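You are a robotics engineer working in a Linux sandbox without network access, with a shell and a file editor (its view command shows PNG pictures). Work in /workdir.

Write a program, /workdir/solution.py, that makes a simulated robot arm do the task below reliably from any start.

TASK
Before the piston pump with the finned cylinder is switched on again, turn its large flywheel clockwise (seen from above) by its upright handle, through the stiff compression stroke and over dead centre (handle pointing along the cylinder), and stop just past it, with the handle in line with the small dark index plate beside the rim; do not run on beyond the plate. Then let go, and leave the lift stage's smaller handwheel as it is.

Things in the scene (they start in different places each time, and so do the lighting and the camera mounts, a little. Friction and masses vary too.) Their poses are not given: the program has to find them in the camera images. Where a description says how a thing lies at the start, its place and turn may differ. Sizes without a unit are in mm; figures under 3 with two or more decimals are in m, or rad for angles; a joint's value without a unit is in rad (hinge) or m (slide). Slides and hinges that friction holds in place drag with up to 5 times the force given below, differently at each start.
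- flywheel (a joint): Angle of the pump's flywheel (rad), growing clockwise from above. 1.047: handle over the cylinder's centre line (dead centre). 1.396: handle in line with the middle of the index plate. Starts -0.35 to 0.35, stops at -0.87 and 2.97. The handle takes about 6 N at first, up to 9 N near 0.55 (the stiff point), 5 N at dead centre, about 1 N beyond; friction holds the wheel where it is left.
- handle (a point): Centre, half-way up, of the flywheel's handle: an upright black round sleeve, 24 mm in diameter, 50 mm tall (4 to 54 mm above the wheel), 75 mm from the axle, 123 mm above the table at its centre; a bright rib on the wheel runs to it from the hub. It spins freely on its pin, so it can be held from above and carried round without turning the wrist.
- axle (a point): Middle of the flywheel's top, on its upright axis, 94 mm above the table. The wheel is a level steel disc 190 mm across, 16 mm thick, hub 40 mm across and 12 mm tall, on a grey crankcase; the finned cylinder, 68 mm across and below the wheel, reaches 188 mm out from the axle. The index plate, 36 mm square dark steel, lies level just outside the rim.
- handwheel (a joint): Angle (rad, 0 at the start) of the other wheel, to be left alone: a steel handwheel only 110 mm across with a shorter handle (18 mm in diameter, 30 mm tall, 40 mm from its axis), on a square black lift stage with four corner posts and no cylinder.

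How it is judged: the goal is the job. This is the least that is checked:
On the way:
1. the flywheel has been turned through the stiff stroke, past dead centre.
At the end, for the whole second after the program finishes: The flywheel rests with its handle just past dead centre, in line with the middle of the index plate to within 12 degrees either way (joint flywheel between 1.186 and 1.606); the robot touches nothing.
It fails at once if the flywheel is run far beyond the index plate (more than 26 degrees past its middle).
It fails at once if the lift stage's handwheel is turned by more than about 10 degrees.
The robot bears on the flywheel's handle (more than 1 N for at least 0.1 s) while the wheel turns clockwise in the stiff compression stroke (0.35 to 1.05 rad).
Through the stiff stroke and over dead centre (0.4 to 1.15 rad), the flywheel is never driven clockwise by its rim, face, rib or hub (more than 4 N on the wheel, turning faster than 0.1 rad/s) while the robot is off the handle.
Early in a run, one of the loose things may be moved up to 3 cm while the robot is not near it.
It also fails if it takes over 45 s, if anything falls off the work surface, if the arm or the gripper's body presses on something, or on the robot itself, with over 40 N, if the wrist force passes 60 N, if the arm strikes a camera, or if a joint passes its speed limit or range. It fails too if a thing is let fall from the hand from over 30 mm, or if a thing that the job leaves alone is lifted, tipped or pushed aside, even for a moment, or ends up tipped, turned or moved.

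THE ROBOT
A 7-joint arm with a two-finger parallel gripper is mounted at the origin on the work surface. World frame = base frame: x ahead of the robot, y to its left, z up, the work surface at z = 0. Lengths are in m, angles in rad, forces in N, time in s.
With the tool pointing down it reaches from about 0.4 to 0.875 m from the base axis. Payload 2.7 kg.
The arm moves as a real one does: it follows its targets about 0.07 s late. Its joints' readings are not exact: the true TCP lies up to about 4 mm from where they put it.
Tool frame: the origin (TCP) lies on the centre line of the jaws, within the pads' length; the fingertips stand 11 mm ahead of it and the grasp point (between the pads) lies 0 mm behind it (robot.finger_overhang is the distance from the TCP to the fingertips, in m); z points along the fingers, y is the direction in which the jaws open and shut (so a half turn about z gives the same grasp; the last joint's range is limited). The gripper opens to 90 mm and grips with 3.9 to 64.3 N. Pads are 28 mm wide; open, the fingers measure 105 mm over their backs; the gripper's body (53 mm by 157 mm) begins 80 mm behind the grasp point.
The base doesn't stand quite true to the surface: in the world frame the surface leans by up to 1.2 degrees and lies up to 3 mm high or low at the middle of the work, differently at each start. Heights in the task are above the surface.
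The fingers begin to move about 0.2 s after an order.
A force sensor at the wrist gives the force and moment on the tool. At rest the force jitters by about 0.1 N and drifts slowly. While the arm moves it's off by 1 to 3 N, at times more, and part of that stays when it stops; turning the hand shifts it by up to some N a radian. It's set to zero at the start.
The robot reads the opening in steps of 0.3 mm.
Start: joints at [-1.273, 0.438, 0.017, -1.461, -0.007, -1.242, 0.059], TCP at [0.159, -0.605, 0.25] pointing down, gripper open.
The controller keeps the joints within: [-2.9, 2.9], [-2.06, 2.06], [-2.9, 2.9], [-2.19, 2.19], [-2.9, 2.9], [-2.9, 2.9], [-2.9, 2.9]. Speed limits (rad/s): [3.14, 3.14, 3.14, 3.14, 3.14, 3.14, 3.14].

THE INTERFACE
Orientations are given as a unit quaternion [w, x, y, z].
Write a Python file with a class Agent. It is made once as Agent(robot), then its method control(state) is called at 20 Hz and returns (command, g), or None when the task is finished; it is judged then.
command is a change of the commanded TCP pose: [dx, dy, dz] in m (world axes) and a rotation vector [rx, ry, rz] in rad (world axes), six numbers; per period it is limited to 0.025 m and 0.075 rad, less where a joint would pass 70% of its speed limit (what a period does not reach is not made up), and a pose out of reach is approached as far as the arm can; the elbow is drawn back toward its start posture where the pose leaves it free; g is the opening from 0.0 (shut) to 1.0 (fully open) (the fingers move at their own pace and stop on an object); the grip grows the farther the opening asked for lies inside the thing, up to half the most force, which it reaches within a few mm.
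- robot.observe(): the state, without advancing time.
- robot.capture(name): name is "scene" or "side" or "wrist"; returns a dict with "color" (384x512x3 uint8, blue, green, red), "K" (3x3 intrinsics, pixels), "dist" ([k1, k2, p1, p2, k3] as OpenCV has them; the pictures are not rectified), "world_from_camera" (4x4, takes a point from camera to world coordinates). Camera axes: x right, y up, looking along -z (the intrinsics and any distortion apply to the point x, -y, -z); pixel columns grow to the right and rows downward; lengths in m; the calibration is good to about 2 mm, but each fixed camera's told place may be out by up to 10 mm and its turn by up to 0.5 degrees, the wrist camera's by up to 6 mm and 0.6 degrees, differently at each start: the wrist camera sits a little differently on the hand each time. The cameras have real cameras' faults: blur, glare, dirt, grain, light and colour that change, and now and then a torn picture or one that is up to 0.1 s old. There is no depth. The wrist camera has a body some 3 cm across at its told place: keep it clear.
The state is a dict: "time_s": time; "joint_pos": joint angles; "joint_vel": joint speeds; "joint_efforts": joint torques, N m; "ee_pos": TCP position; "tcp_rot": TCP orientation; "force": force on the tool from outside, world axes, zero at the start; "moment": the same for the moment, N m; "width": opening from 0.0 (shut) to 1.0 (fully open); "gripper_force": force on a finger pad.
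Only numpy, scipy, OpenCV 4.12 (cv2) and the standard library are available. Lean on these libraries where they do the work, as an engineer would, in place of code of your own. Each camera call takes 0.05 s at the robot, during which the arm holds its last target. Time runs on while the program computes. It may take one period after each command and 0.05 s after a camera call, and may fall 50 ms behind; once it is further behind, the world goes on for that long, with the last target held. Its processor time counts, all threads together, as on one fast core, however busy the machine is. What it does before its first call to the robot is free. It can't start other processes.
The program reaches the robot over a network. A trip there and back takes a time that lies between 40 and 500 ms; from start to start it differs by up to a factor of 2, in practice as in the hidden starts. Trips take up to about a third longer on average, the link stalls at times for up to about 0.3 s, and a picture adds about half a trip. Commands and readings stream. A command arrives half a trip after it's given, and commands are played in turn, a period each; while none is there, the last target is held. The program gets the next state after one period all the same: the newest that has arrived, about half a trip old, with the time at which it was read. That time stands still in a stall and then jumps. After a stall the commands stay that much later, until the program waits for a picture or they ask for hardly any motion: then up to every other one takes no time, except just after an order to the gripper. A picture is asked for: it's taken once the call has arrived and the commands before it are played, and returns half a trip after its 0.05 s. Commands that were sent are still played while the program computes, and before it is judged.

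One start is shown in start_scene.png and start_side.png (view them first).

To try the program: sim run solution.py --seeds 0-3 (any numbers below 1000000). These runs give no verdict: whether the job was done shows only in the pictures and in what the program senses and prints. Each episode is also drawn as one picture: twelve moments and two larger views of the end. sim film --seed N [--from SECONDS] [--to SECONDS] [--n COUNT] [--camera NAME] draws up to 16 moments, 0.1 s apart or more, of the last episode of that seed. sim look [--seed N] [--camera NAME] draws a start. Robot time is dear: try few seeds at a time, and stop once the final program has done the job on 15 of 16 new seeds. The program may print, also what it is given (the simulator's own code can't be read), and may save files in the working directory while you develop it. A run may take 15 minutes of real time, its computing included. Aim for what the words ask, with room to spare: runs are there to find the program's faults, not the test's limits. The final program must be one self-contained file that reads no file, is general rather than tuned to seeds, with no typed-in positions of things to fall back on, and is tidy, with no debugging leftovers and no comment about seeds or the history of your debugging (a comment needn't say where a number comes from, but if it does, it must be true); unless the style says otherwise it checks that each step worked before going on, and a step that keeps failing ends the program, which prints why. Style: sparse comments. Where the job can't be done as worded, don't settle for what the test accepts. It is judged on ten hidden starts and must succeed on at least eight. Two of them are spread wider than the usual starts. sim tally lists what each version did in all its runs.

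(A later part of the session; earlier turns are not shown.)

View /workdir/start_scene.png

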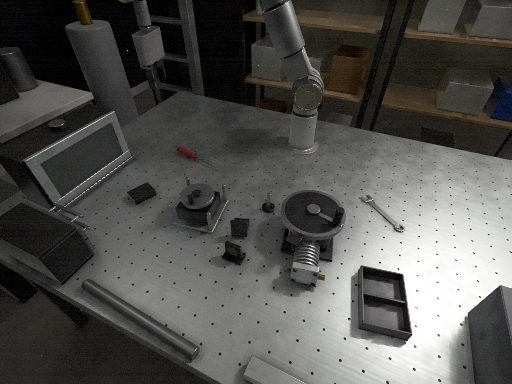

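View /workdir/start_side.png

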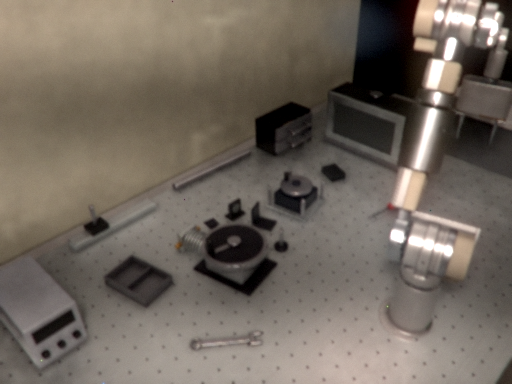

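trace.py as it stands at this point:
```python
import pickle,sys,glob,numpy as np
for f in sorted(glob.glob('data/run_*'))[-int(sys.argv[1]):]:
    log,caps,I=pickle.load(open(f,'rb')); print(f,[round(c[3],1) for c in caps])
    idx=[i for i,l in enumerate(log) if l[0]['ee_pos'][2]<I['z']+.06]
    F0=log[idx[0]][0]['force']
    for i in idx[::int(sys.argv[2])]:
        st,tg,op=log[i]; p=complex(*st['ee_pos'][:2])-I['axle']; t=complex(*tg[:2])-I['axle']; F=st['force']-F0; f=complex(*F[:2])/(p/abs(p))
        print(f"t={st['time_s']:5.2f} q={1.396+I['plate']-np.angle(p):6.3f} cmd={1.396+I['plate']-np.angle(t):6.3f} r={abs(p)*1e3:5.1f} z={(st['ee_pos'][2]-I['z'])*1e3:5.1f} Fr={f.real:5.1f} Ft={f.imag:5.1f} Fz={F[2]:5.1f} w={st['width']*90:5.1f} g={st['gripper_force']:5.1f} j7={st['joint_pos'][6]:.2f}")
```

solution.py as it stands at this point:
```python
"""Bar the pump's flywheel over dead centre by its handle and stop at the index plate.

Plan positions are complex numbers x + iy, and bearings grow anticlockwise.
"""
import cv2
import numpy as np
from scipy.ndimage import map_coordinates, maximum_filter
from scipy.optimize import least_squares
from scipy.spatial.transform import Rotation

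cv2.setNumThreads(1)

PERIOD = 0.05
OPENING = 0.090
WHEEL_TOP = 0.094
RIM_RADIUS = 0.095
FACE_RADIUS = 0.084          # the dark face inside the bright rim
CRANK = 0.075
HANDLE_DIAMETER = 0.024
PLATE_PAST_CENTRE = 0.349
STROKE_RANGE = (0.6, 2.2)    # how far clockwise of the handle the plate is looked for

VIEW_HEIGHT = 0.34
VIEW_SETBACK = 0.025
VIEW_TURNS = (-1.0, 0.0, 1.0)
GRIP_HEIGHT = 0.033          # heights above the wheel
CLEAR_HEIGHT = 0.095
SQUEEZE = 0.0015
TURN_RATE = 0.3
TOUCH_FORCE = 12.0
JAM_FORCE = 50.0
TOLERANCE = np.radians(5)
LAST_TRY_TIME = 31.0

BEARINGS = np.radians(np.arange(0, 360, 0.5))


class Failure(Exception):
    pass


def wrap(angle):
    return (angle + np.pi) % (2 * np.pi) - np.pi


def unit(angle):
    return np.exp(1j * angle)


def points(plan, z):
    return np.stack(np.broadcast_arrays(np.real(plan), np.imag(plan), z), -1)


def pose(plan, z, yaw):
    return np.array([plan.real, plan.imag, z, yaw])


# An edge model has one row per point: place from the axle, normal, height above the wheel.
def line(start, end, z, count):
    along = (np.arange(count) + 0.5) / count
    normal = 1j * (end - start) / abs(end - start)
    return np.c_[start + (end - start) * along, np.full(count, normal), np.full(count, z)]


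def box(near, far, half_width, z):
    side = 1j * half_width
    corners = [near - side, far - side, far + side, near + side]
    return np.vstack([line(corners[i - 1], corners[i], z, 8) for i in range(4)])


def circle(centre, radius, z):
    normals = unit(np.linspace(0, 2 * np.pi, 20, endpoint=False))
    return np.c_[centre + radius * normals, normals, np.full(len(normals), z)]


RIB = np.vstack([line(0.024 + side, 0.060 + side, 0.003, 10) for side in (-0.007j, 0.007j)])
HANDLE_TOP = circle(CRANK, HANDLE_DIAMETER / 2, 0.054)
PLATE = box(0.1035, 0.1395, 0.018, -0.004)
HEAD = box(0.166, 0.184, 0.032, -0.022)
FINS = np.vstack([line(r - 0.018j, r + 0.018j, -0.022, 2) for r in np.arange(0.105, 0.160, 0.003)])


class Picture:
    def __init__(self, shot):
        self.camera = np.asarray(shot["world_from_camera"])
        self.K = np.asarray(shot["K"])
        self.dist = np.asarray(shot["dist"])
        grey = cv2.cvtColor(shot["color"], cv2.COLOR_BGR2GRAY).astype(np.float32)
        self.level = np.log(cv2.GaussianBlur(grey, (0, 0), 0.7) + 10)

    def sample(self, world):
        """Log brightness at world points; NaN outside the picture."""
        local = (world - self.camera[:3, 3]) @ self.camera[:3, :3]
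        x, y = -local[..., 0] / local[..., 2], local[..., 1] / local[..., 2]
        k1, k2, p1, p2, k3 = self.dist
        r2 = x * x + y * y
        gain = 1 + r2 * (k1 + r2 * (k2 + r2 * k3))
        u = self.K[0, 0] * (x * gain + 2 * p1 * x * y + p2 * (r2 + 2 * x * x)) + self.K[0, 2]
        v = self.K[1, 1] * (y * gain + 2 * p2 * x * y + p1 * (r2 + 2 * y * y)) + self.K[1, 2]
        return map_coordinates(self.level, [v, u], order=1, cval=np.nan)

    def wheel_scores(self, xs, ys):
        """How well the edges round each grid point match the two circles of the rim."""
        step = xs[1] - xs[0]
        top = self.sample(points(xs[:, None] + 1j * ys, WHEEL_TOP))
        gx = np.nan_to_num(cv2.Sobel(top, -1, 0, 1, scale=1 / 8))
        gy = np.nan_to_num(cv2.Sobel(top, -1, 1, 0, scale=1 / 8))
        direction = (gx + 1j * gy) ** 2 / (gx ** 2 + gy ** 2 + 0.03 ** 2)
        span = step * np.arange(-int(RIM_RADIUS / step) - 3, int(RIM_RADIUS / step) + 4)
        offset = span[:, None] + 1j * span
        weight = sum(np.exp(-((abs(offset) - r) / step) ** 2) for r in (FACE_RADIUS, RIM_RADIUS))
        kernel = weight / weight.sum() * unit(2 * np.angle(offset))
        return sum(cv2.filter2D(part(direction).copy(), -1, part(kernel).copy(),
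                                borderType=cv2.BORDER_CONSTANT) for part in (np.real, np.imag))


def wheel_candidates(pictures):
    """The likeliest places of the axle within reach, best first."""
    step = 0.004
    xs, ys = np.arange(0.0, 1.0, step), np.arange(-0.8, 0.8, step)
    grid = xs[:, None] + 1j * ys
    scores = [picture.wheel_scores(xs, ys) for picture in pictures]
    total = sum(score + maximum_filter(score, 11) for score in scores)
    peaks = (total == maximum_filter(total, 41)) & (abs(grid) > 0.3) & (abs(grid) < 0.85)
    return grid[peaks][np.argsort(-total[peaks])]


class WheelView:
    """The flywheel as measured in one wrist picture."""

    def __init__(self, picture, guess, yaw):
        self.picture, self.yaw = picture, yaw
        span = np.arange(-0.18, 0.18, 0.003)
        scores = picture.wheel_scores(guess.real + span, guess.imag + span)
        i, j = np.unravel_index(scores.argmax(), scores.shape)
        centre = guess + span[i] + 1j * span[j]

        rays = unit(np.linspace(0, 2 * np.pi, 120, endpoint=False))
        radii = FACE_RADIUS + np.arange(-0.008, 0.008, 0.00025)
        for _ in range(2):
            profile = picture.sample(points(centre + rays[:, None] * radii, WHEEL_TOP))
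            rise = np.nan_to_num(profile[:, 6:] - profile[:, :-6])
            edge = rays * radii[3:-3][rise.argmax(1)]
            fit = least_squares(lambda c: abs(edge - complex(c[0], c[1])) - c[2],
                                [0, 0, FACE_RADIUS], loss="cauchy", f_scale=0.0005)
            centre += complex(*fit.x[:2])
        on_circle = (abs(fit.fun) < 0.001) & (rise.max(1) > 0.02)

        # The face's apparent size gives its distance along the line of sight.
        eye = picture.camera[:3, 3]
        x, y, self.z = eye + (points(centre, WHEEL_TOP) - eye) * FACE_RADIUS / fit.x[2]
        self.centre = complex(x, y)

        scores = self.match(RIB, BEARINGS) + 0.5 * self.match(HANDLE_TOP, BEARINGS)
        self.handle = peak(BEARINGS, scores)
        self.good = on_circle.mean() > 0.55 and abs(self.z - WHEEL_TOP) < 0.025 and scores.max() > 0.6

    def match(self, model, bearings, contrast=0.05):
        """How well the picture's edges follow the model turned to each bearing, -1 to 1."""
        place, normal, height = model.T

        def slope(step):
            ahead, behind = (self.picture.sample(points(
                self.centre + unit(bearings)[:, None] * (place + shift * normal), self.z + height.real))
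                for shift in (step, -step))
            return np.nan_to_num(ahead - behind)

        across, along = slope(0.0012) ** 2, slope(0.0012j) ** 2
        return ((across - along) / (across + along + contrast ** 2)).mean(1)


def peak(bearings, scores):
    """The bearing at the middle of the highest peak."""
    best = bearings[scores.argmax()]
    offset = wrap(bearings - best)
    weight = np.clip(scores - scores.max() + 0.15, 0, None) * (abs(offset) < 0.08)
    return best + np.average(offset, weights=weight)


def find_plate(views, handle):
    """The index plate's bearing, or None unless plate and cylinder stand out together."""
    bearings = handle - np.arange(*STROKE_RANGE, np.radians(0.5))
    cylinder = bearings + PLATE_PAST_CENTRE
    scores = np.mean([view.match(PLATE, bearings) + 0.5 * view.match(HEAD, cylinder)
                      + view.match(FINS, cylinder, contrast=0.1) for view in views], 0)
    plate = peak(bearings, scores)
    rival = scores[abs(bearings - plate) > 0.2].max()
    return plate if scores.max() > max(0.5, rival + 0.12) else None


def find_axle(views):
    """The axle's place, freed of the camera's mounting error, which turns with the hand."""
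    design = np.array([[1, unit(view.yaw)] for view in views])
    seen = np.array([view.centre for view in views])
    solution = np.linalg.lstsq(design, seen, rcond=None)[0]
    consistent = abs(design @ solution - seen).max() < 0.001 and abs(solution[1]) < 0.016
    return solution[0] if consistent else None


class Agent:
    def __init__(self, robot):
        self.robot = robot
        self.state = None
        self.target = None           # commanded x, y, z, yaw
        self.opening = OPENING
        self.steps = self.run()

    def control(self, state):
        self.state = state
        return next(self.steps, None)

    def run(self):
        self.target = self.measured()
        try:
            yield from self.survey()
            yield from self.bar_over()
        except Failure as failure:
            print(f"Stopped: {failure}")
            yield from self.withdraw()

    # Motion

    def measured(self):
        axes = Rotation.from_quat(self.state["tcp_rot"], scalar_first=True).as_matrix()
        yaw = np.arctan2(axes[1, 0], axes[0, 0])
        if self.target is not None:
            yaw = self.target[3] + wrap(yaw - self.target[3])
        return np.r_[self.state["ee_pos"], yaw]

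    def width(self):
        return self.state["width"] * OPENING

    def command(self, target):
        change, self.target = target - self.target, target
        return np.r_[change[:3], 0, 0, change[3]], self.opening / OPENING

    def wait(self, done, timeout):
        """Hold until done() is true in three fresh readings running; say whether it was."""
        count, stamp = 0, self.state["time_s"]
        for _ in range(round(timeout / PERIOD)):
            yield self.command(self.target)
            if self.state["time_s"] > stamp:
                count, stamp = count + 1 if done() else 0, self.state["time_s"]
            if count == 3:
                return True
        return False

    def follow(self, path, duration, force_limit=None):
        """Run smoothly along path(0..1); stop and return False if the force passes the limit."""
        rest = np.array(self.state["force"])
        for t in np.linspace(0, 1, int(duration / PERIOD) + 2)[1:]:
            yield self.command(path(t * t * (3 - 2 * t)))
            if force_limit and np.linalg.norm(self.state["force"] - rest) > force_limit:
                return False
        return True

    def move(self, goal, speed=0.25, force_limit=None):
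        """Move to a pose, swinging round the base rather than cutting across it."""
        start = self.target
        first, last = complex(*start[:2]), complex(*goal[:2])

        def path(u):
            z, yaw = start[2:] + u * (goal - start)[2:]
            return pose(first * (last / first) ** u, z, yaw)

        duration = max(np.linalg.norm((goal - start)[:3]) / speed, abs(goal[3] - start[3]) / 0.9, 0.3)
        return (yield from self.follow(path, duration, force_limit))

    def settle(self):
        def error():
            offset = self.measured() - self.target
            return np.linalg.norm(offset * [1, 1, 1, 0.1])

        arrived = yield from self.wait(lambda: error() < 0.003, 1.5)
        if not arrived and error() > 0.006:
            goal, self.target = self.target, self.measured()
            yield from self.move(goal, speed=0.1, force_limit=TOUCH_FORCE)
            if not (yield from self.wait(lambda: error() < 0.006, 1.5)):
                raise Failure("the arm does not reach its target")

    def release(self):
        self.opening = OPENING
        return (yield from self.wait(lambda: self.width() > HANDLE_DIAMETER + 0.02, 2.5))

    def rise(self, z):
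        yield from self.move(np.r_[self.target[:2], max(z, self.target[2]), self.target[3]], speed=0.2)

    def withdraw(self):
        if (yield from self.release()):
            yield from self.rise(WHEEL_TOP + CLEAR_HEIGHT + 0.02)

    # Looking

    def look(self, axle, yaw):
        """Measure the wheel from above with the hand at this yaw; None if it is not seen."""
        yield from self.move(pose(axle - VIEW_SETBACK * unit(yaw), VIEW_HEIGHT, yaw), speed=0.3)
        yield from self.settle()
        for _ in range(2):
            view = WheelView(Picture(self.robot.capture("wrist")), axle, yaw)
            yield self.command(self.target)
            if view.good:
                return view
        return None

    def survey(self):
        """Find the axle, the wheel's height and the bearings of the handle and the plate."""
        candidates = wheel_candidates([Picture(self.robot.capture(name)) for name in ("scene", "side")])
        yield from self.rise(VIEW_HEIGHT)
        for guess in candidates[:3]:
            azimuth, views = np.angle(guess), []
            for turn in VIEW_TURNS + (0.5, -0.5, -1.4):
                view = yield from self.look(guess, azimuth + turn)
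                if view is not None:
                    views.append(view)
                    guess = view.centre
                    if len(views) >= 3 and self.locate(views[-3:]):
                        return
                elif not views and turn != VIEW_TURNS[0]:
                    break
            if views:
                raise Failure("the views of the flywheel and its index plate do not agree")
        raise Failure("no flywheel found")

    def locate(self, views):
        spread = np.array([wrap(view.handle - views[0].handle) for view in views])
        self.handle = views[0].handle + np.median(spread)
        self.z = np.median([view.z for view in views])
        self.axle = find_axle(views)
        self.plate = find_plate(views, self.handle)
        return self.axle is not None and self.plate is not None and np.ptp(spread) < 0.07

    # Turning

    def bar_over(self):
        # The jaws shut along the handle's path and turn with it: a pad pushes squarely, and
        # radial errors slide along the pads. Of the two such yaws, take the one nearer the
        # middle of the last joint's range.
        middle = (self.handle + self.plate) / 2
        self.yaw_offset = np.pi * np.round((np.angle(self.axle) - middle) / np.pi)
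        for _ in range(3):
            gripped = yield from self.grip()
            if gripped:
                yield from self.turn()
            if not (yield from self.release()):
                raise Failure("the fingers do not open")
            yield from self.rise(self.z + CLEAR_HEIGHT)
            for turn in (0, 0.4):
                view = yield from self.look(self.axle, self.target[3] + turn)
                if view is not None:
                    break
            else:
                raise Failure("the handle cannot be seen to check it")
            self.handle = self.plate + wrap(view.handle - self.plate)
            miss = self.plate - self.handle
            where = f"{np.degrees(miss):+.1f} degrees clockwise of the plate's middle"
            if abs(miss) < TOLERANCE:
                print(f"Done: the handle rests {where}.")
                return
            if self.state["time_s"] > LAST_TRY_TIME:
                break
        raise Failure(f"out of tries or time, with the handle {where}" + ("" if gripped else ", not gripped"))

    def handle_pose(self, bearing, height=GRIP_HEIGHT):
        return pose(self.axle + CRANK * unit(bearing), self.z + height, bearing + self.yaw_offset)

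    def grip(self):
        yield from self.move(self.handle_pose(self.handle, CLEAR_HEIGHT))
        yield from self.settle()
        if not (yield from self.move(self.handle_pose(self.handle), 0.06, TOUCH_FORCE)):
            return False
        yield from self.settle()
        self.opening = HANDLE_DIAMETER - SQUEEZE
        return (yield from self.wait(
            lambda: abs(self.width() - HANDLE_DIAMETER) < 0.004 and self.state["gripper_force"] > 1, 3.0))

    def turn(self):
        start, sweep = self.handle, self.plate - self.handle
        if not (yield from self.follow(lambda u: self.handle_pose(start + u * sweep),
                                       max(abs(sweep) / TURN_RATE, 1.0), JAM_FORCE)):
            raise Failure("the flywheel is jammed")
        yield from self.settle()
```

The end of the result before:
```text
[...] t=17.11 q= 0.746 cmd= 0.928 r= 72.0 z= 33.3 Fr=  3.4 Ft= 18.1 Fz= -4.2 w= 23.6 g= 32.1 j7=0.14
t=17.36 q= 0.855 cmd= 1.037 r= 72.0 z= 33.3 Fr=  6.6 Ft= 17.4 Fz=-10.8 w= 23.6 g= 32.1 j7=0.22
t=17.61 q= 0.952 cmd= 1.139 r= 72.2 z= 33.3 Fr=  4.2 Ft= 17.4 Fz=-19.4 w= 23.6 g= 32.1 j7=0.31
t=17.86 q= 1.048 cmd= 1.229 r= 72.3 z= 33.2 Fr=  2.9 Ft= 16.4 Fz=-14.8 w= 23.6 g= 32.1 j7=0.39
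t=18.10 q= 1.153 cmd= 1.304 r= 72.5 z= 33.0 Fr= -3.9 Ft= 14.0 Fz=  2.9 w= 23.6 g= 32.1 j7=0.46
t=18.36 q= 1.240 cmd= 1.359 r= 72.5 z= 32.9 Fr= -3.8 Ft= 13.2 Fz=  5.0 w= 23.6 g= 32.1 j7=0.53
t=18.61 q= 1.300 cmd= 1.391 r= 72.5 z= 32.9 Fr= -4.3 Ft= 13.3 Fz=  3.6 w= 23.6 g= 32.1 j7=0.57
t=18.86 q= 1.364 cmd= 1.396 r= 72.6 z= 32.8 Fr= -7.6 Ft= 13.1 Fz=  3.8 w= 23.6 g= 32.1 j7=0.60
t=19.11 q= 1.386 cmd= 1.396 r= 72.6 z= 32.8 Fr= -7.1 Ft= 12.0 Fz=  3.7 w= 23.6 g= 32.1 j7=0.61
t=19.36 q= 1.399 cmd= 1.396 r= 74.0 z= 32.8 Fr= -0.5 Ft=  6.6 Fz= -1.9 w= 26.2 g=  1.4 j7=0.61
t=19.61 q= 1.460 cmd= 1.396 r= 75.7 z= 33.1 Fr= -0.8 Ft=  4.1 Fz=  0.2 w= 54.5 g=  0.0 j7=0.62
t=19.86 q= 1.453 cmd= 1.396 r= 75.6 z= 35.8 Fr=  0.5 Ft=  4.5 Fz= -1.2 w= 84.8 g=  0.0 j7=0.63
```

```bash
cd /workdir; python3 - <<'E'
s=open('solution.py').read()
s=s.replace("SQUEEZE = 0.0015\n","SQUEEZE = 0.0015\nPLAY = 0.001\n")
a=s.index("    def turn(self):")
s=s[:a]+'''    def turn(self):
        self.opening = self.width() + PLAY
        start, sweep = self.handle, self.plate - self.handle
        if not (yield from self.follow(lambda u: self.handle_pose(start + u * sweep),
                                       max(abs(sweep) / TURN_RATE, 1.0), JAM_FORCE)):
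            yield from self.move(self.measured())
            raise Failure("the flywheel is jammed")
        yield from self.settle()
'''
open('solution.py','w').write(s)
E
cat solution.py tail.txt > dev.py; sim run dev.py --seeds 0-1; python3 trace.py 2 6
```

```text
seed 0: ran (23.17 s)
  peaks (forces smoothed over 0.04 s; joint_speed as a share of its limit): {'wrist_N': 20.88, 'joint_speed': 0.46}
  printed:
    Done: the handle rests -0.6 degrees clockwise of the plate's middle.
    data/run_1799221434250154546.pkl {'axle': (0.4482+0.1455j), 'z': 0.097, 'handle': -0.4144, 'plate': -0.4247, 'yaw_offset': 0.0} 6 pictures
seed 1: ran (19.75 s)
  peaks (forces smoothed over 0.04 s; joint_speed as a share of its limit): {'wrist_N': 9.76, 'joint_speed': 0.43}
  printed:
    Done: the handle rests +1.1 degrees clockwise of the plate's middle.
    data/run_1799221432591428765.pkl {'axle': (0.4794-0.124j), 'z': 0.0931, 'handle': 0.1165, 'plate': 0.1353, 'yaw_offset': -0.0} 6 pictures
seed 0 drawn, picture: /workdir/pics/film_9_0.png
seed 1 drawn, picture: /workdir/pics/film_9_1.png
2 run
data/run_1799221432591428765.pkl [0.0, 0.0, 3.1, 4.7, 6.3, 18.2]
t= 8.84 q=-0.319 cmd=-0.316 r= 74.5 z= 58.0 Fr=  0.0 Ft= -0.0 Fz=  0.0 w= 89.9 g=  0.0 j7=-1.87
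t= 9.14 q=-0.321 cmd=-0.316 r= 74.6 z= 37.0 Fr=  0.6 Ft=  0.1 Fz= -0.2 w= 89.9 g=  0.0 j7=-1.88
t= 9.44 q=-0.327 cmd=-0.316 r= 74.8 z= 33.5 Fr=  0.6 Ft=  0.1 Fz= -0.1 w= 89.9 g=  0.0 j7=-1.88
t= 9.74 q=-0.344 cmd=-0.316 r= 75.3 z= 32.7 Fr=  0.4 Ft= -0.1 Fz=  0.1 w= 76.1 g=  0.0 j7=-1.89
t=10.04 q=-0.324 cmd=-0.316 r= 74.8 z= 33.5 Fr=  0.3 Ft= -0.1 Fz= -0.1 w= 40.1 g=  0.0 j7=-1.89
t=10.34 q=-0.319 cmd=-0.316 r= 74.6 z= 33.7 Fr=  0.8 Ft=  0.8 Fz=  0.5 w= 23.6 g= 32.0 j7=-1.89
t=10.64 q=-0.316 cmd=-0.298 r= 74.5 z= 33.7 Fr=  0.6 Ft=  4.0 Fz=  1.7 w= 24.5 g=  2.0 j7=-1.89
t=10.94 q=-0.304 cmd=-0.256 r= 74.1 z= 33.6 Fr=  0.8 Ft=  6.6 Fz=  3.9 w= 24.8 g=  3.4 j7=-1.86
t=11.24 q=-0.251 cmd=-0.192 r= 74.1 z= 33.6 Fr=  0.7 Ft=  6.8 Fz=  3.4 w= 24.8 g=  3.5 j7=-1.81
t=11.54 q=-0.179 cmd=-0.109 r= 74.2 z= 33.5 Fr=  0.4 Ft=  7.3 Fz=  3.5 w= 24.8 g=  3.6 j7=-1.74
t=11.84 q=-0.090 cmd=-0.010 r= 74.3 z= 33.3 Fr=  0.5 Ft=  7.3 Fz=  3.8 w= 24.8 g=  3.8 j7=-1.66
t=12.14 q= 0.013 cmd= 0.101 r= 74.5 z= 33.2 Fr=  1.2 Ft=  7.3 Fz=  3.0 w= 24.8 g=  4.0 j7=-1.56
t=12.44 q= 0.126 cmd= 0.223 r= 74.8 z= 33.1 Fr=  1.0 Ft=  7.5 Fz=  3.2 w= 24.8 g=  4.2 j7=-1.46
t=12.74 q= 0.248 cmd= 0.351 r= 75.1 z= 32.9 Fr=  1.0 Ft=  8.1 Fz=  3.2 w= 24.8 g=  4.5 j7=-1.34
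t=13.03 q= 0.371 cmd= 0.484 r= 75.4 z= 32.7 Fr=  1.7 Ft=  8.4 Fz=  2.6 w= 24.8 g=  4.7 j7=-1.23
t=13.34 q= 0.504 cmd= 0.618 r= 75.7 z= 32.6 Fr=  2.1 Ft=  8.0 Fz=  1.4 w= 24.8 g=  4.8 j7=-1.11
t=13.64 q= 0.630 cmd= 0.750 r= 76.4 z= 32.4 Fr=  2.5 Ft=  8.2 Fz=  0.4 w= 24.8 g=  4.8 j7=-1.00
t=13.94 q= 0.741 cmd= 0.878 r= 78.2 z= 32.3 Fr=  2.8 Ft=  8.2 Fz= -0.6 w= 24.8 g=  4.7 j7=-0.89
t=14.24 q= 0.845 cmd= 0.998 r= 79.5 z= 32.2 Fr=  3.2 Ft=  7.5 Fz= -1.4 w= 24.8 g=  4.5 j7=-0.78
t=14.53 q= 0.954 cmd= 1.107 r= 79.5 z= 32.1 Fr=  3.8 Ft=  6.7 Fz= -3.6 w= 24.8 g=  3.9 j7=-0.69
t=14.84 q= 1.064 cmd= 1.203 r= 79.0 z= 32.1 Fr=  4.0 Ft=  5.0 Fz= -4.7 w= 24.8 g=  3.1 j7=-0.60
t=15.14 q= 1.161 cmd= 1.283 r= 78.5 z= 32.3 Fr=  3.9 Ft=  3.6 Fz= -4.8 w= 24.8 g=  2.4 j7=-0.52
t=15.44 q= 1.297 cmd= 1.344 r= 76.4 z= 33.9 Fr=  3.9 Ft=  1.8 Fz= -2.8 w= 24.8 g=  1.5 j7=-0.46
t=15.73 q= 1.405 cmd= 1.383 r= 74.2 z= 34.7 Fr=  3.9 Ft=  2.3 Fz= -3.0 w= 24.8 g=  1.3 j7=-0.42
t=16.04 q= 1.428 cmd= 1.396 r= 74.6 z= 34.1 Fr=  3.7 Ft= -0.8 Fz= -0.3 w= 24.5 g=  0.0 j7=-0.38
t=16.34 q= 1.423 cmd= 1.396 r= 75.9 z= 33.0 Fr=  3.7 Ft= -2.8 Fz=  1.9 w= 24.8 g=  1.0 j7=-0.37
t=16.64 q= 1.392 cmd= 1.396 r= 75.5 z= 33.3 Fr=  4.1 Ft= -0.7 Fz= -0.1 w= 33.2 g=  0.0 j7=-0.36
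t=16.94 q= 1.395 cmd= 1.396 r= 75.0 z= 34.0 Fr=  3.8 Ft= -0.9 Fz=  0.0 w= 68.6 g=  0.0 j7=-0.36
data/run_1799221434250154546.pkl [0.0, 0.0, 4.9, 7.8, 9.2, 21.6]
t=12.36 q= 0.331 cmd= 0.303 r= 72.2 z= 58.9 Fr=  0.0 Ft=  0.0 Fz=  0.0 w= 89.9 g=  0.0 j7=-0.27
t=12.66 q= 0.327 cmd= 0.303 r= 71.6 z= 37.0 Fr= -0.5 Ft= -0.3 Fz=  0.3 w= 89.9 g=  0.0 j7=-0.27
t=12.96 q= 0.327 cmd= 0.303 r= 71.6 z= 33.6 Fr= -0.3 Ft= -0.2 Fz=  0.5 w= 89.9 g=  0.0 j7=-0.27
t=13.26 q= 0.327 cmd= 0.303 r= 71.6 z= 33.6 Fr= -0.3 Ft= -0.2 Fz=  0.5 w= 89.9 g=  0.0 j7=-0.27
t=13.56 q= 0.327 cmd= 0.303 r= 71.6 z= 33.5 Fr= -0.5 Ft= -0.2 Fz=  0.5 w= 89.9 g=  0.0 j7=-0.27
t=13.86 q= 0.324 cmd= 0.303 r= 71.7 z= 33.5 Fr= -0.6 Ft= -0.2 Fz=  0.4 w= 89.9 g=  0.0 j7=-0.27
t=14.16 q= 0.324 cmd= 0.303 r= 71.7 z= 33.5 Fr= -0.4 Ft= -0.3 Fz=  0.4 w= 89.9 g=  0.0 j7=-0.27
t=14.45 q= 0.323 cmd= 0.303 r= 71.7 z= 33.5 Fr= -0.5 Ft= -0.2 Fz=  0.4 w= 89.9 g=  0.0 j7=-0.27
t=14.76 q= 0.333 cmd= 0.303 r= 71.4 z= 33.6 Fr= -0.5 Ft= -0.3 Fz=  0.5 w= 57.9 g=  0.0 j7=-0.27
t=15.06 q= 0.327 cmd= 0.303 r= 71.4 z= 33.6 Fr= -0.7 Ft=  7.5 Fz=  2.9 w= 24.5 g=  3.2 j7=-0.27
t=15.36 q= 0.324 cmd= 0.318 r= 71.4 z= 33.6 Fr= -1.5 Ft=  5.0 Fz=  4.5 w= 23.6 g= 32.1 j7=-0.27
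t=15.66 q= 0.328 cmd= 0.370 r= 70.8 z= 33.6 Fr=  0.1 Ft=  7.9 Fz=  1.0 w= 24.8 g=  4.1 j7=-0.25
t=15.95 q= 0.333 cmd= 0.453 r= 72.1 z= 33.5 Fr=  0.6 Ft= 16.5 Fz=  2.7 w= 24.8 g=  8.0 j7=-0.20
t=16.26 q= 0.423 cmd= 0.560 r= 72.2 z= 33.5 Fr=  1.0 Ft= 16.6 Fz=  1.0 w= 24.8 g=  8.1 j7=-0.12
t=16.55 q= 0.526 cmd= 0.683 r= 72.4 z= 33.5 Fr=  1.1 Ft= 16.9 Fz= -0.4 w= 24.8 g=  8.0 j7=-0.05
t=16.86 q= 0.640 cmd= 0.816 r= 72.5 z= 33.4 Fr=  1.6 Ft= 17.6 Fz= -2.0 w= 24.8 g=  8.2 j7=0.05
t=17.16 q= 0.771 cmd= 0.950 r= 72.1 z= 33.3 Fr=  1.5 Ft= 18.4 Fz= -3.7 w= 24.8 g=  8.0 j7=0.15
t=17.46 q= 0.898 cmd= 1.079 r= 71.9 z= 33.3 Fr=  1.2 Ft= 17.4 Fz=-11.1 w= 24.8 g=  7.4 j7=0.26
t=17.76 q= 1.009 cmd= 1.195 r= 72.7 z= 34.0 Fr=  1.1 Ft= 16.4 Fz=-13.5 w= 24.8 g=  6.7 j7=0.36
t=18.06 q= 1.138 cmd= 1.291 r= 73.4 z= 33.7 Fr=  0.4 Ft= 14.6 Fz= -3.0 w= 24.8 g=  5.7 j7=0.45
t=18.36 q= 1.240 cmd= 1.359 r= 74.9 z= 33.5 Fr=  0.4 Ft= 13.4 Fz=  3.3 w= 24.8 g=  5.0 j7=0.53
t=18.66 q= 1.312 cmd= 1.394 r= 75.0 z= 33.5 Fr=  0.2 Ft= 13.2 Fz=  1.6 w= 24.8 g=  4.7 j7=0.58
t=18.96 q= 1.385 cmd= 1.396 r= 76.0 z= 33.5 Fr= -0.5 Ft= 11.7 Fz=  0.3 w= 24.8 g=  4.1 j7=0.61
t=19.26 q= 1.391 cmd= 1.396 r= 76.2 z= 33.4 Fr= -0.8 Ft= 12.1 Fz=  0.4 w= 24.8 g=  4.1 j7=0.61
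t=19.56 q= 1.454 cmd= 1.396 r= 76.1 z= 33.1 Fr= -0.6 Ft=  3.9 Fz=  0.4 w= 55.6 g=  0.0 j7=0.62
t=19.86 q= 1.492 cmd= 1.396 r= 72.4 z= 41.1 Fr= -1.5 Ft=  2.6 Fz= -2.3 w= 88.5 g=  0.0 j7=0.63
```

View /workdir/pics/film_9_0.png

```bash
cd /workdir; python3 - <<'E'
s=open('solution.py').read()
a=s.index("    def settle(self):"); b=s.index("    def release(self):")
s=s[:a]+'''    def settle(self):
        """Wait for the arm to rest at its target; ask once more if it stops short."""
        trail = [self.measured()]

        def resting():
            trail.append(self.measured())
            return distance(trail[-1], self.target) < ARRIVED and distance(*trail[-2:]) < 0.0006

        if not (yield from self.wait(resting, 2.0)) and distance(self.measured(), self.target) > ARRIVED:
            goal, self.target = self.target, self.measured()
            yield from self.move(goal, 0.05, TOUCH_FORCE)
            if not (yield from self.wait(resting, 2.0)):
                raise Failure("the arm does not reach its target")

'''+s[b:]
s=s.replace('''

# An edge model''','''

def distance(first, second):
    """Between two poses, a radian of yaw counting as 0.1 m."""
    return np.linalg.norm((first - second) * [1, 1, 1, 0.1])


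# An edge model''')
s=s.replace("TURN_RATE = 0.3\n","TURN_RATE = 0.3\nARRIVED = 0.008\n")
s=s.replace('''            for turn in (0, 0.4):
                view = yield from self.look(self.axle, self.target[3] + turn)
                if view is not None:
                    break
            else:
                raise Failure("the handle cannot be seen to check it")
            self.handle = self.plate + wrap(view.handle - self.plate)
''','''            yield from self.recheck()
''')
s=s.replace('''    # Turning
''','''    def recheck(self):
        for yaw in (self.target[3], np.angle(self.axle) + VIEW_TURNS[0]):
            view = yield from self.look(self.axle, yaw)
            if view is not None:
                self.handle = self.plate + wrap(view.handle - self.plate)
                return
        raise Failure("the handle cannot be seen to check it")

    # Turning
''')
open('solution.py','w').write(s)
E
cat > margins.py <<'E'
import pickle,glob,sys,numpy as np,cv2
import solution as S
rows=[]
for f in sorted(glob.glob('data/run_*'))[-int(sys.argv[1]):]:
    log,caps,I=pickle.load(open(f,'rb')); V=[]; out=[]
    for n,c,tg,t in caps[2:]:
        v=S.WheelView(S.Picture(c),I['axle'],tg[3]); V.append(v)
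        rays=S.unit(np.linspace(0,6.283,120)); pr=v.picture.sample(S.points(v.centre+rays[:,None]*np.array([.082,.086]),v.z))
        sc=v.match(S.RIB,S.BEARINGS)+.5*v.match(S.HANDLE_TOP,S.BEARINGS); riv=sc[abs(S.wrap(S.BEARINGS-v.handle))>.25].max()
        out.append(f'[t{t:.1f} {v.good} edge{np.percentile(pr[:,1]-pr[:,0],30):.2f} h{sc.max():.2f}/{riv:.2f}]')
    b=V[0].handle-np.arange(.6,2.2,np.radians(.5)); cy=b+.349
    s=np.mean([v.match(S.PLATE,b)+.5*v.match(S.HEAD,cy)+v.match(S.FINS,cy,.1) for v in V[:3]],0); i=s.argmax()
    D=np.array([[1,S.unit(v.yaw)] for v in V[:3]]); y=np.array([v.centre for v in V[:3]]); x=np.linalg.lstsq(D,y)[0]
    print(f[-12:],f'q0={1.396-(V[0].handle-b[i]):.2f} plate {s[i]:.2f}/{s[abs(b-b[i])>.2].max():.2f} res {abs(D@x-y).max()*1e3:.2f} bias {abs(x[1])*1e3:.1f} last {abs(V[-1].centre-x[0]-x[1]*S.unit(V[-1].yaw))*1e3:.2f} j7 {max(abs(l[0]["joint_pos"][6]) for l in log):.2f} j4 {min(l[0]["joint_pos"][3] for l in log):.2f}\n   ',*out)
    rows.append(caps[-1][1]['color'])
while len(rows)%4: rows.append(rows[0]*0)
cv2.imwrite('m.png',np.vstack([np.hstack(rows[i:i+4]) for i in range(0,len(rows),4)]))
E
cat solution.py tail.txt > dev.py; sim run dev.py --seeds 2-4;  for s in 11 19 25 27 29; do sim run dev.py --seeds $s; done; python3 margins.py 8
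```

View /workdir/m.png

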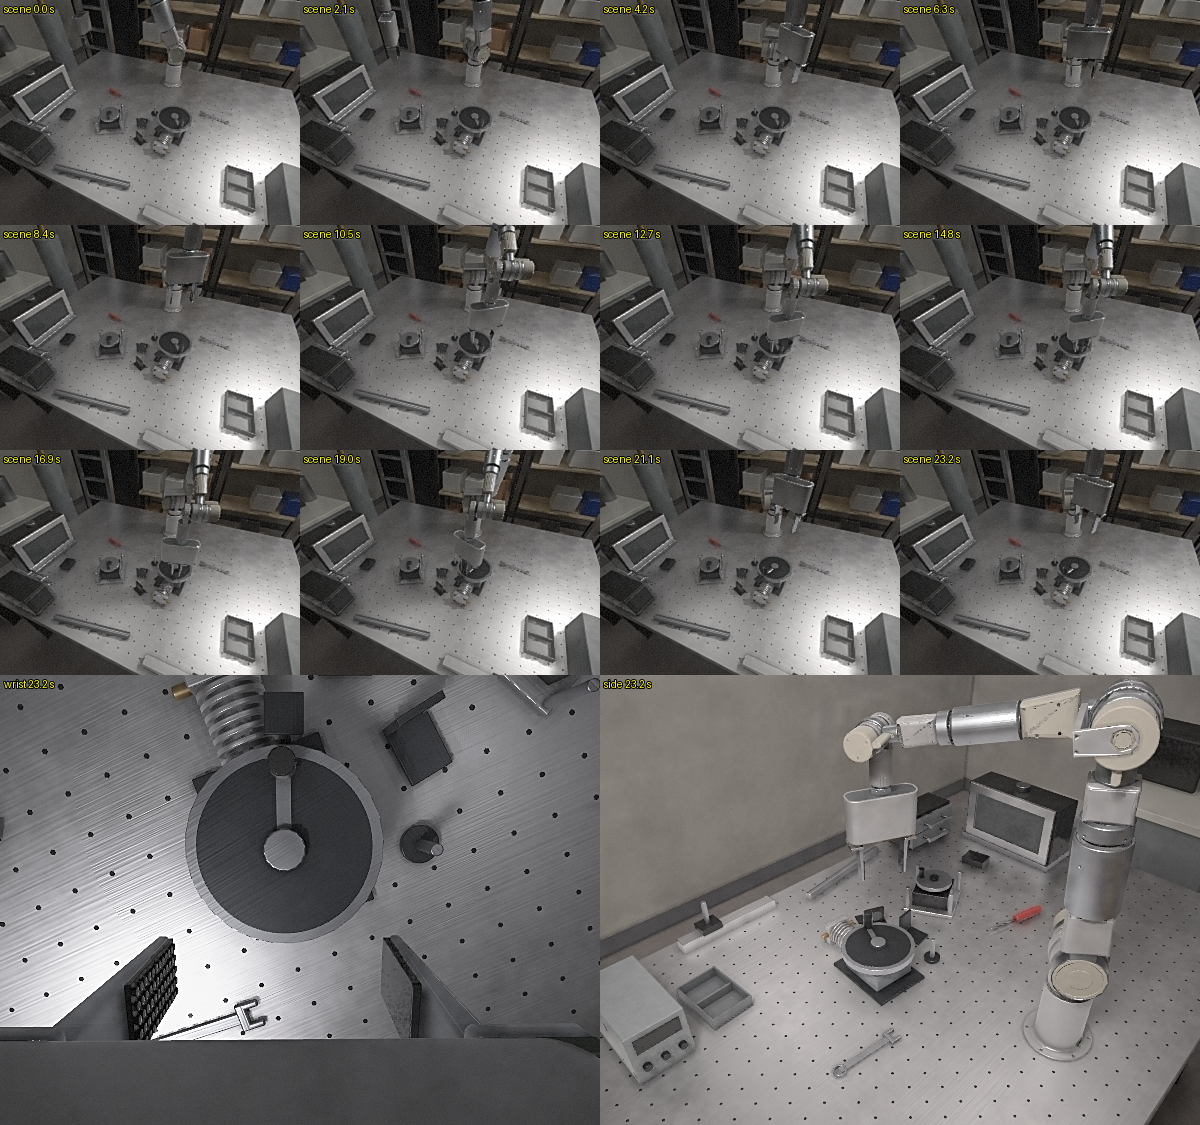

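```text
seed 2: ran (19.08 s)
  peaks (forces smoothed over 0.04 s; joint_speed as a share of its limit): {'wrist_N': 23.31, 'joint_speed': 0.44}
  printed:
    Done: the handle rests -4.9 degrees clockwise of the plate's middle.
    data/run_1799221486636071454.pkl {'axle': (0.5525+0.1489j), 'z': 0.091, 'handle': -0.6072, 'plate': -0.6921, 'yaw_offset': 0.0} 6 pictures
seed 3: ran (25.01 s)
  peaks (forces smoothed over 0.04 s; joint_speed as a share of its limit): {'wrist_N': 21.87, 'joint_speed': 0.41}
  printed:
    Done: the handle rests -0.1 degrees clockwise of the plate's middle.
    data/run_1799221489808275315.pkl {'axle': (0.5983-0.3016j), 'z': 0.0905, 'handle': -0.1693, 'plate': -0.1707, 'yaw_offset': -0.0} 6 pictures
seed 4: ran (19.47 s)
  peaks (forces smoothed over 0.04 s; joint_speed as a share of its limit): {'wrist_N': 18.43, 'joint_speed': 0.43}
  printed:
    Done: the handle rests -3.7 degrees clockwise of the plate's middle.
    data/run_1799221486980296673.pkl {'axle': (0.5906+0.1211j), 'z': 0.0877, 'handle': -0.9415, 'plate': -1.0054, 'yaw_offset': 0.0} 6 pictures
seed 2 drawn, picture: /workdir/pics/film_12_2.png
seed 3 drawn, picture: /workdir/pics/film_12_3.png
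seed 4 drawn, picture: /workdir/pics/film_12_4.png
3 run
seed 11: ran (20.07 s)
  peaks (forces smoothed over 0.04 s; joint_speed as a share of its limit): {'wrist_N': 21.0, 'joint_speed': 0.43}
  printed:
    Done: the handle rests +0.7 degrees clockwise of the plate's middle.
    data/run_1799221510519229090.pkl {'axle': (0.524+0.2477j), 'z': 0.0841, 'handle': -0.9642, 'plate': -0.9522, 'yaw_offset': 0.0} 6 pictures
seed 11 drawn, picture: /workdir/pics/film_13_11.png
1 run
seed 19: ran (17.89 s)
  peaks (forces smoothed over 0.04 s; joint_speed as a share of its limit): {'wrist_N': 11.37, 'joint_speed': 0.43}
  printed:
    Done: the handle rests +4.7 degrees clockwise of the plate's middle.
    data/run_1799221529629031681.pkl {'axle': (0.4693-0.2879j), 'z': 0.0879, 'handle': -0.9413, 'plate': -0.8601, 'yaw_offset': -0.0} 6 pictures
seed 19 drawn, picture: /workdir/pics/film_14_19.png
1 run
seed 25: ran (24.54 s)
  peaks (forces smoothed over 0.04 s; joint_speed as a share of its limit): {'wrist_N': 20.89, 'joint_speed': 0.41}
  printed:
    Done: the handle rests +1.1 degrees clockwise of the plate's middle.
    data/run_1799221553141863560.pkl {'axle': (0.6401+0.1244j), 'z': 0.0886, 'handle': -0.7898, 'plate': -0.7702, 'yaw_offset': 0.0} 6 pictures
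seed 25 drawn, picture: /workdir/pics/film_15_25.png
1 run
seed 27: ran (25.37 s)
  peaks (forces smoothed over 0.04 s; joint_speed as a share of its limit): {'wrist_N': 19.3, 'joint_speed': 0.44}
  printed:
    Done: the handle rests -4.9 degrees clockwise of the plate's middle.
    data/run_1799221577733492764.pkl {'axle': (0.3927-0.2286j), 'z': 0.0867, 'handle': -0.9178, 'plate': -1.0035, 'yaw_offset': -0.0} 7 pictures
seed 27 drawn, picture: /workdir/pics/film_16_27.png
1 run
seed 29: ran (21.87 s)
  peaks (forces smoothed over 0.04 s; joint_speed as a share of its limit): {'wrist_N': 20.6, 'joint_speed': 0.42}
  printed:
    Done: the handle rests -2.0 degrees clockwise of the plate's middle.
    data/run_1799221599439902840.pkl {'axle': (0.5386+0.2842j), 'z': 0.0892, 'handle': -0.5885, 'plate': -0.6241, 'yaw_offset': 0.0} 6 pictures
seed 29 drawn, picture: /workdir/pics/film_17_29.png
1 run
36071454.pkl q0=0.12 plate 1.16/0.36 res 0.04 bias 5.0 last 0.18 j7 1.17 j4 -1.60
    [t4.0 True edge0.73 h1.19/0.20] [t5.8 True edge0.66 h1.21/0.21] [t7.5 True edge0.59 h1.23/0.24] [t17.5 True edge0.72 h1.19/0.22]
80296673.pkl q0=0.05 plate 1.42/0.36 res 0.03 bias 1.3 last 0.14 j7 1.29 j4 -1.56
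    [t4.0 True edge0.74 h1.32/0.19] [t5.9 True edge0.66 h1.27/0.28] [t7.7 True edge0.71 h1.23/0.19] [t18.0 True edge0.73 h1.24/0.26]
08275315.pkl q0=-0.29 plate 1.28/0.50 res 0.08 bias 2.2 last 0.13 j7 1.76 j4 -1.58
    [t3.1 True edge0.74 h1.31/0.25] [t4.7 True edge0.72 h1.27/0.19] [t6.4 True edge0.70 h1.23/0.28] [t23.5 True edge0.70 h1.33/0.25]
19229090.pkl q0=0.08 plate 1.33/0.37 res 0.04 bias 6.9 last 0.34 j7 1.47 j4 -1.67
    [t4.5 True edge0.78 h1.23/0.26] [t6.3 True edge0.74 h1.24/0.27] [t8.1 True edge0.77 h1.23/0.21] [t18.5 True edge0.75 h1.33/0.26]
29031681.pkl q0=0.30 plate 1.11/0.45 res 0.13 bias 3.8 last 0.19 j7 1.13 j4 -1.66
    [t2.9 True edge0.67 h1.28/0.38] [t4.7 True edge0.65 h1.29/0.35] [t6.5 True edge0.69 h1.21/0.31] [t16.2 True edge0.68 h1.27/0.20]
41863560.pkl q0=-0.18 plate 1.38/0.32 res 0.04 bias 6.8 last 0.17 j7 1.18 j4 -1.46
    [t4.2 True edge0.72 h1.27/0.16] [t6.0 True edge0.83 h1.28/0.24] [t8.0 True edge0.85 h1.29/0.26] [t23.0 True edge0.73 h1.21/0.37]
33492764.pkl q0=0.31 plate 1.27/0.35 res 0.10 bias 4.9 last 0.01 j7 1.13 j4 -1.89
    [t2.8 True edge0.79 h1.36/0.32] [t4.3 True edge0.72 h1.22/0.25] [t6.2 True edge0.71 h1.25/0.26] [t16.5 True edge0.75 h1.21/0.14] [t23.9 True edge0.75 h1.26/0.19]
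39902840.pkl q0=-0.19 plate 1.27/0.42 res 0.05 bias 3.6 last 0.29 j7 1.19 j4 -1.54
    [t4.7 True edge0.68 h1.21/0.29] [t6.4 True edge0.64 h1.20/0.32] [t8.2 True edge0.68 h1.26/0.30] [t20.2 True edge0.71 h1.29/0.43]
```

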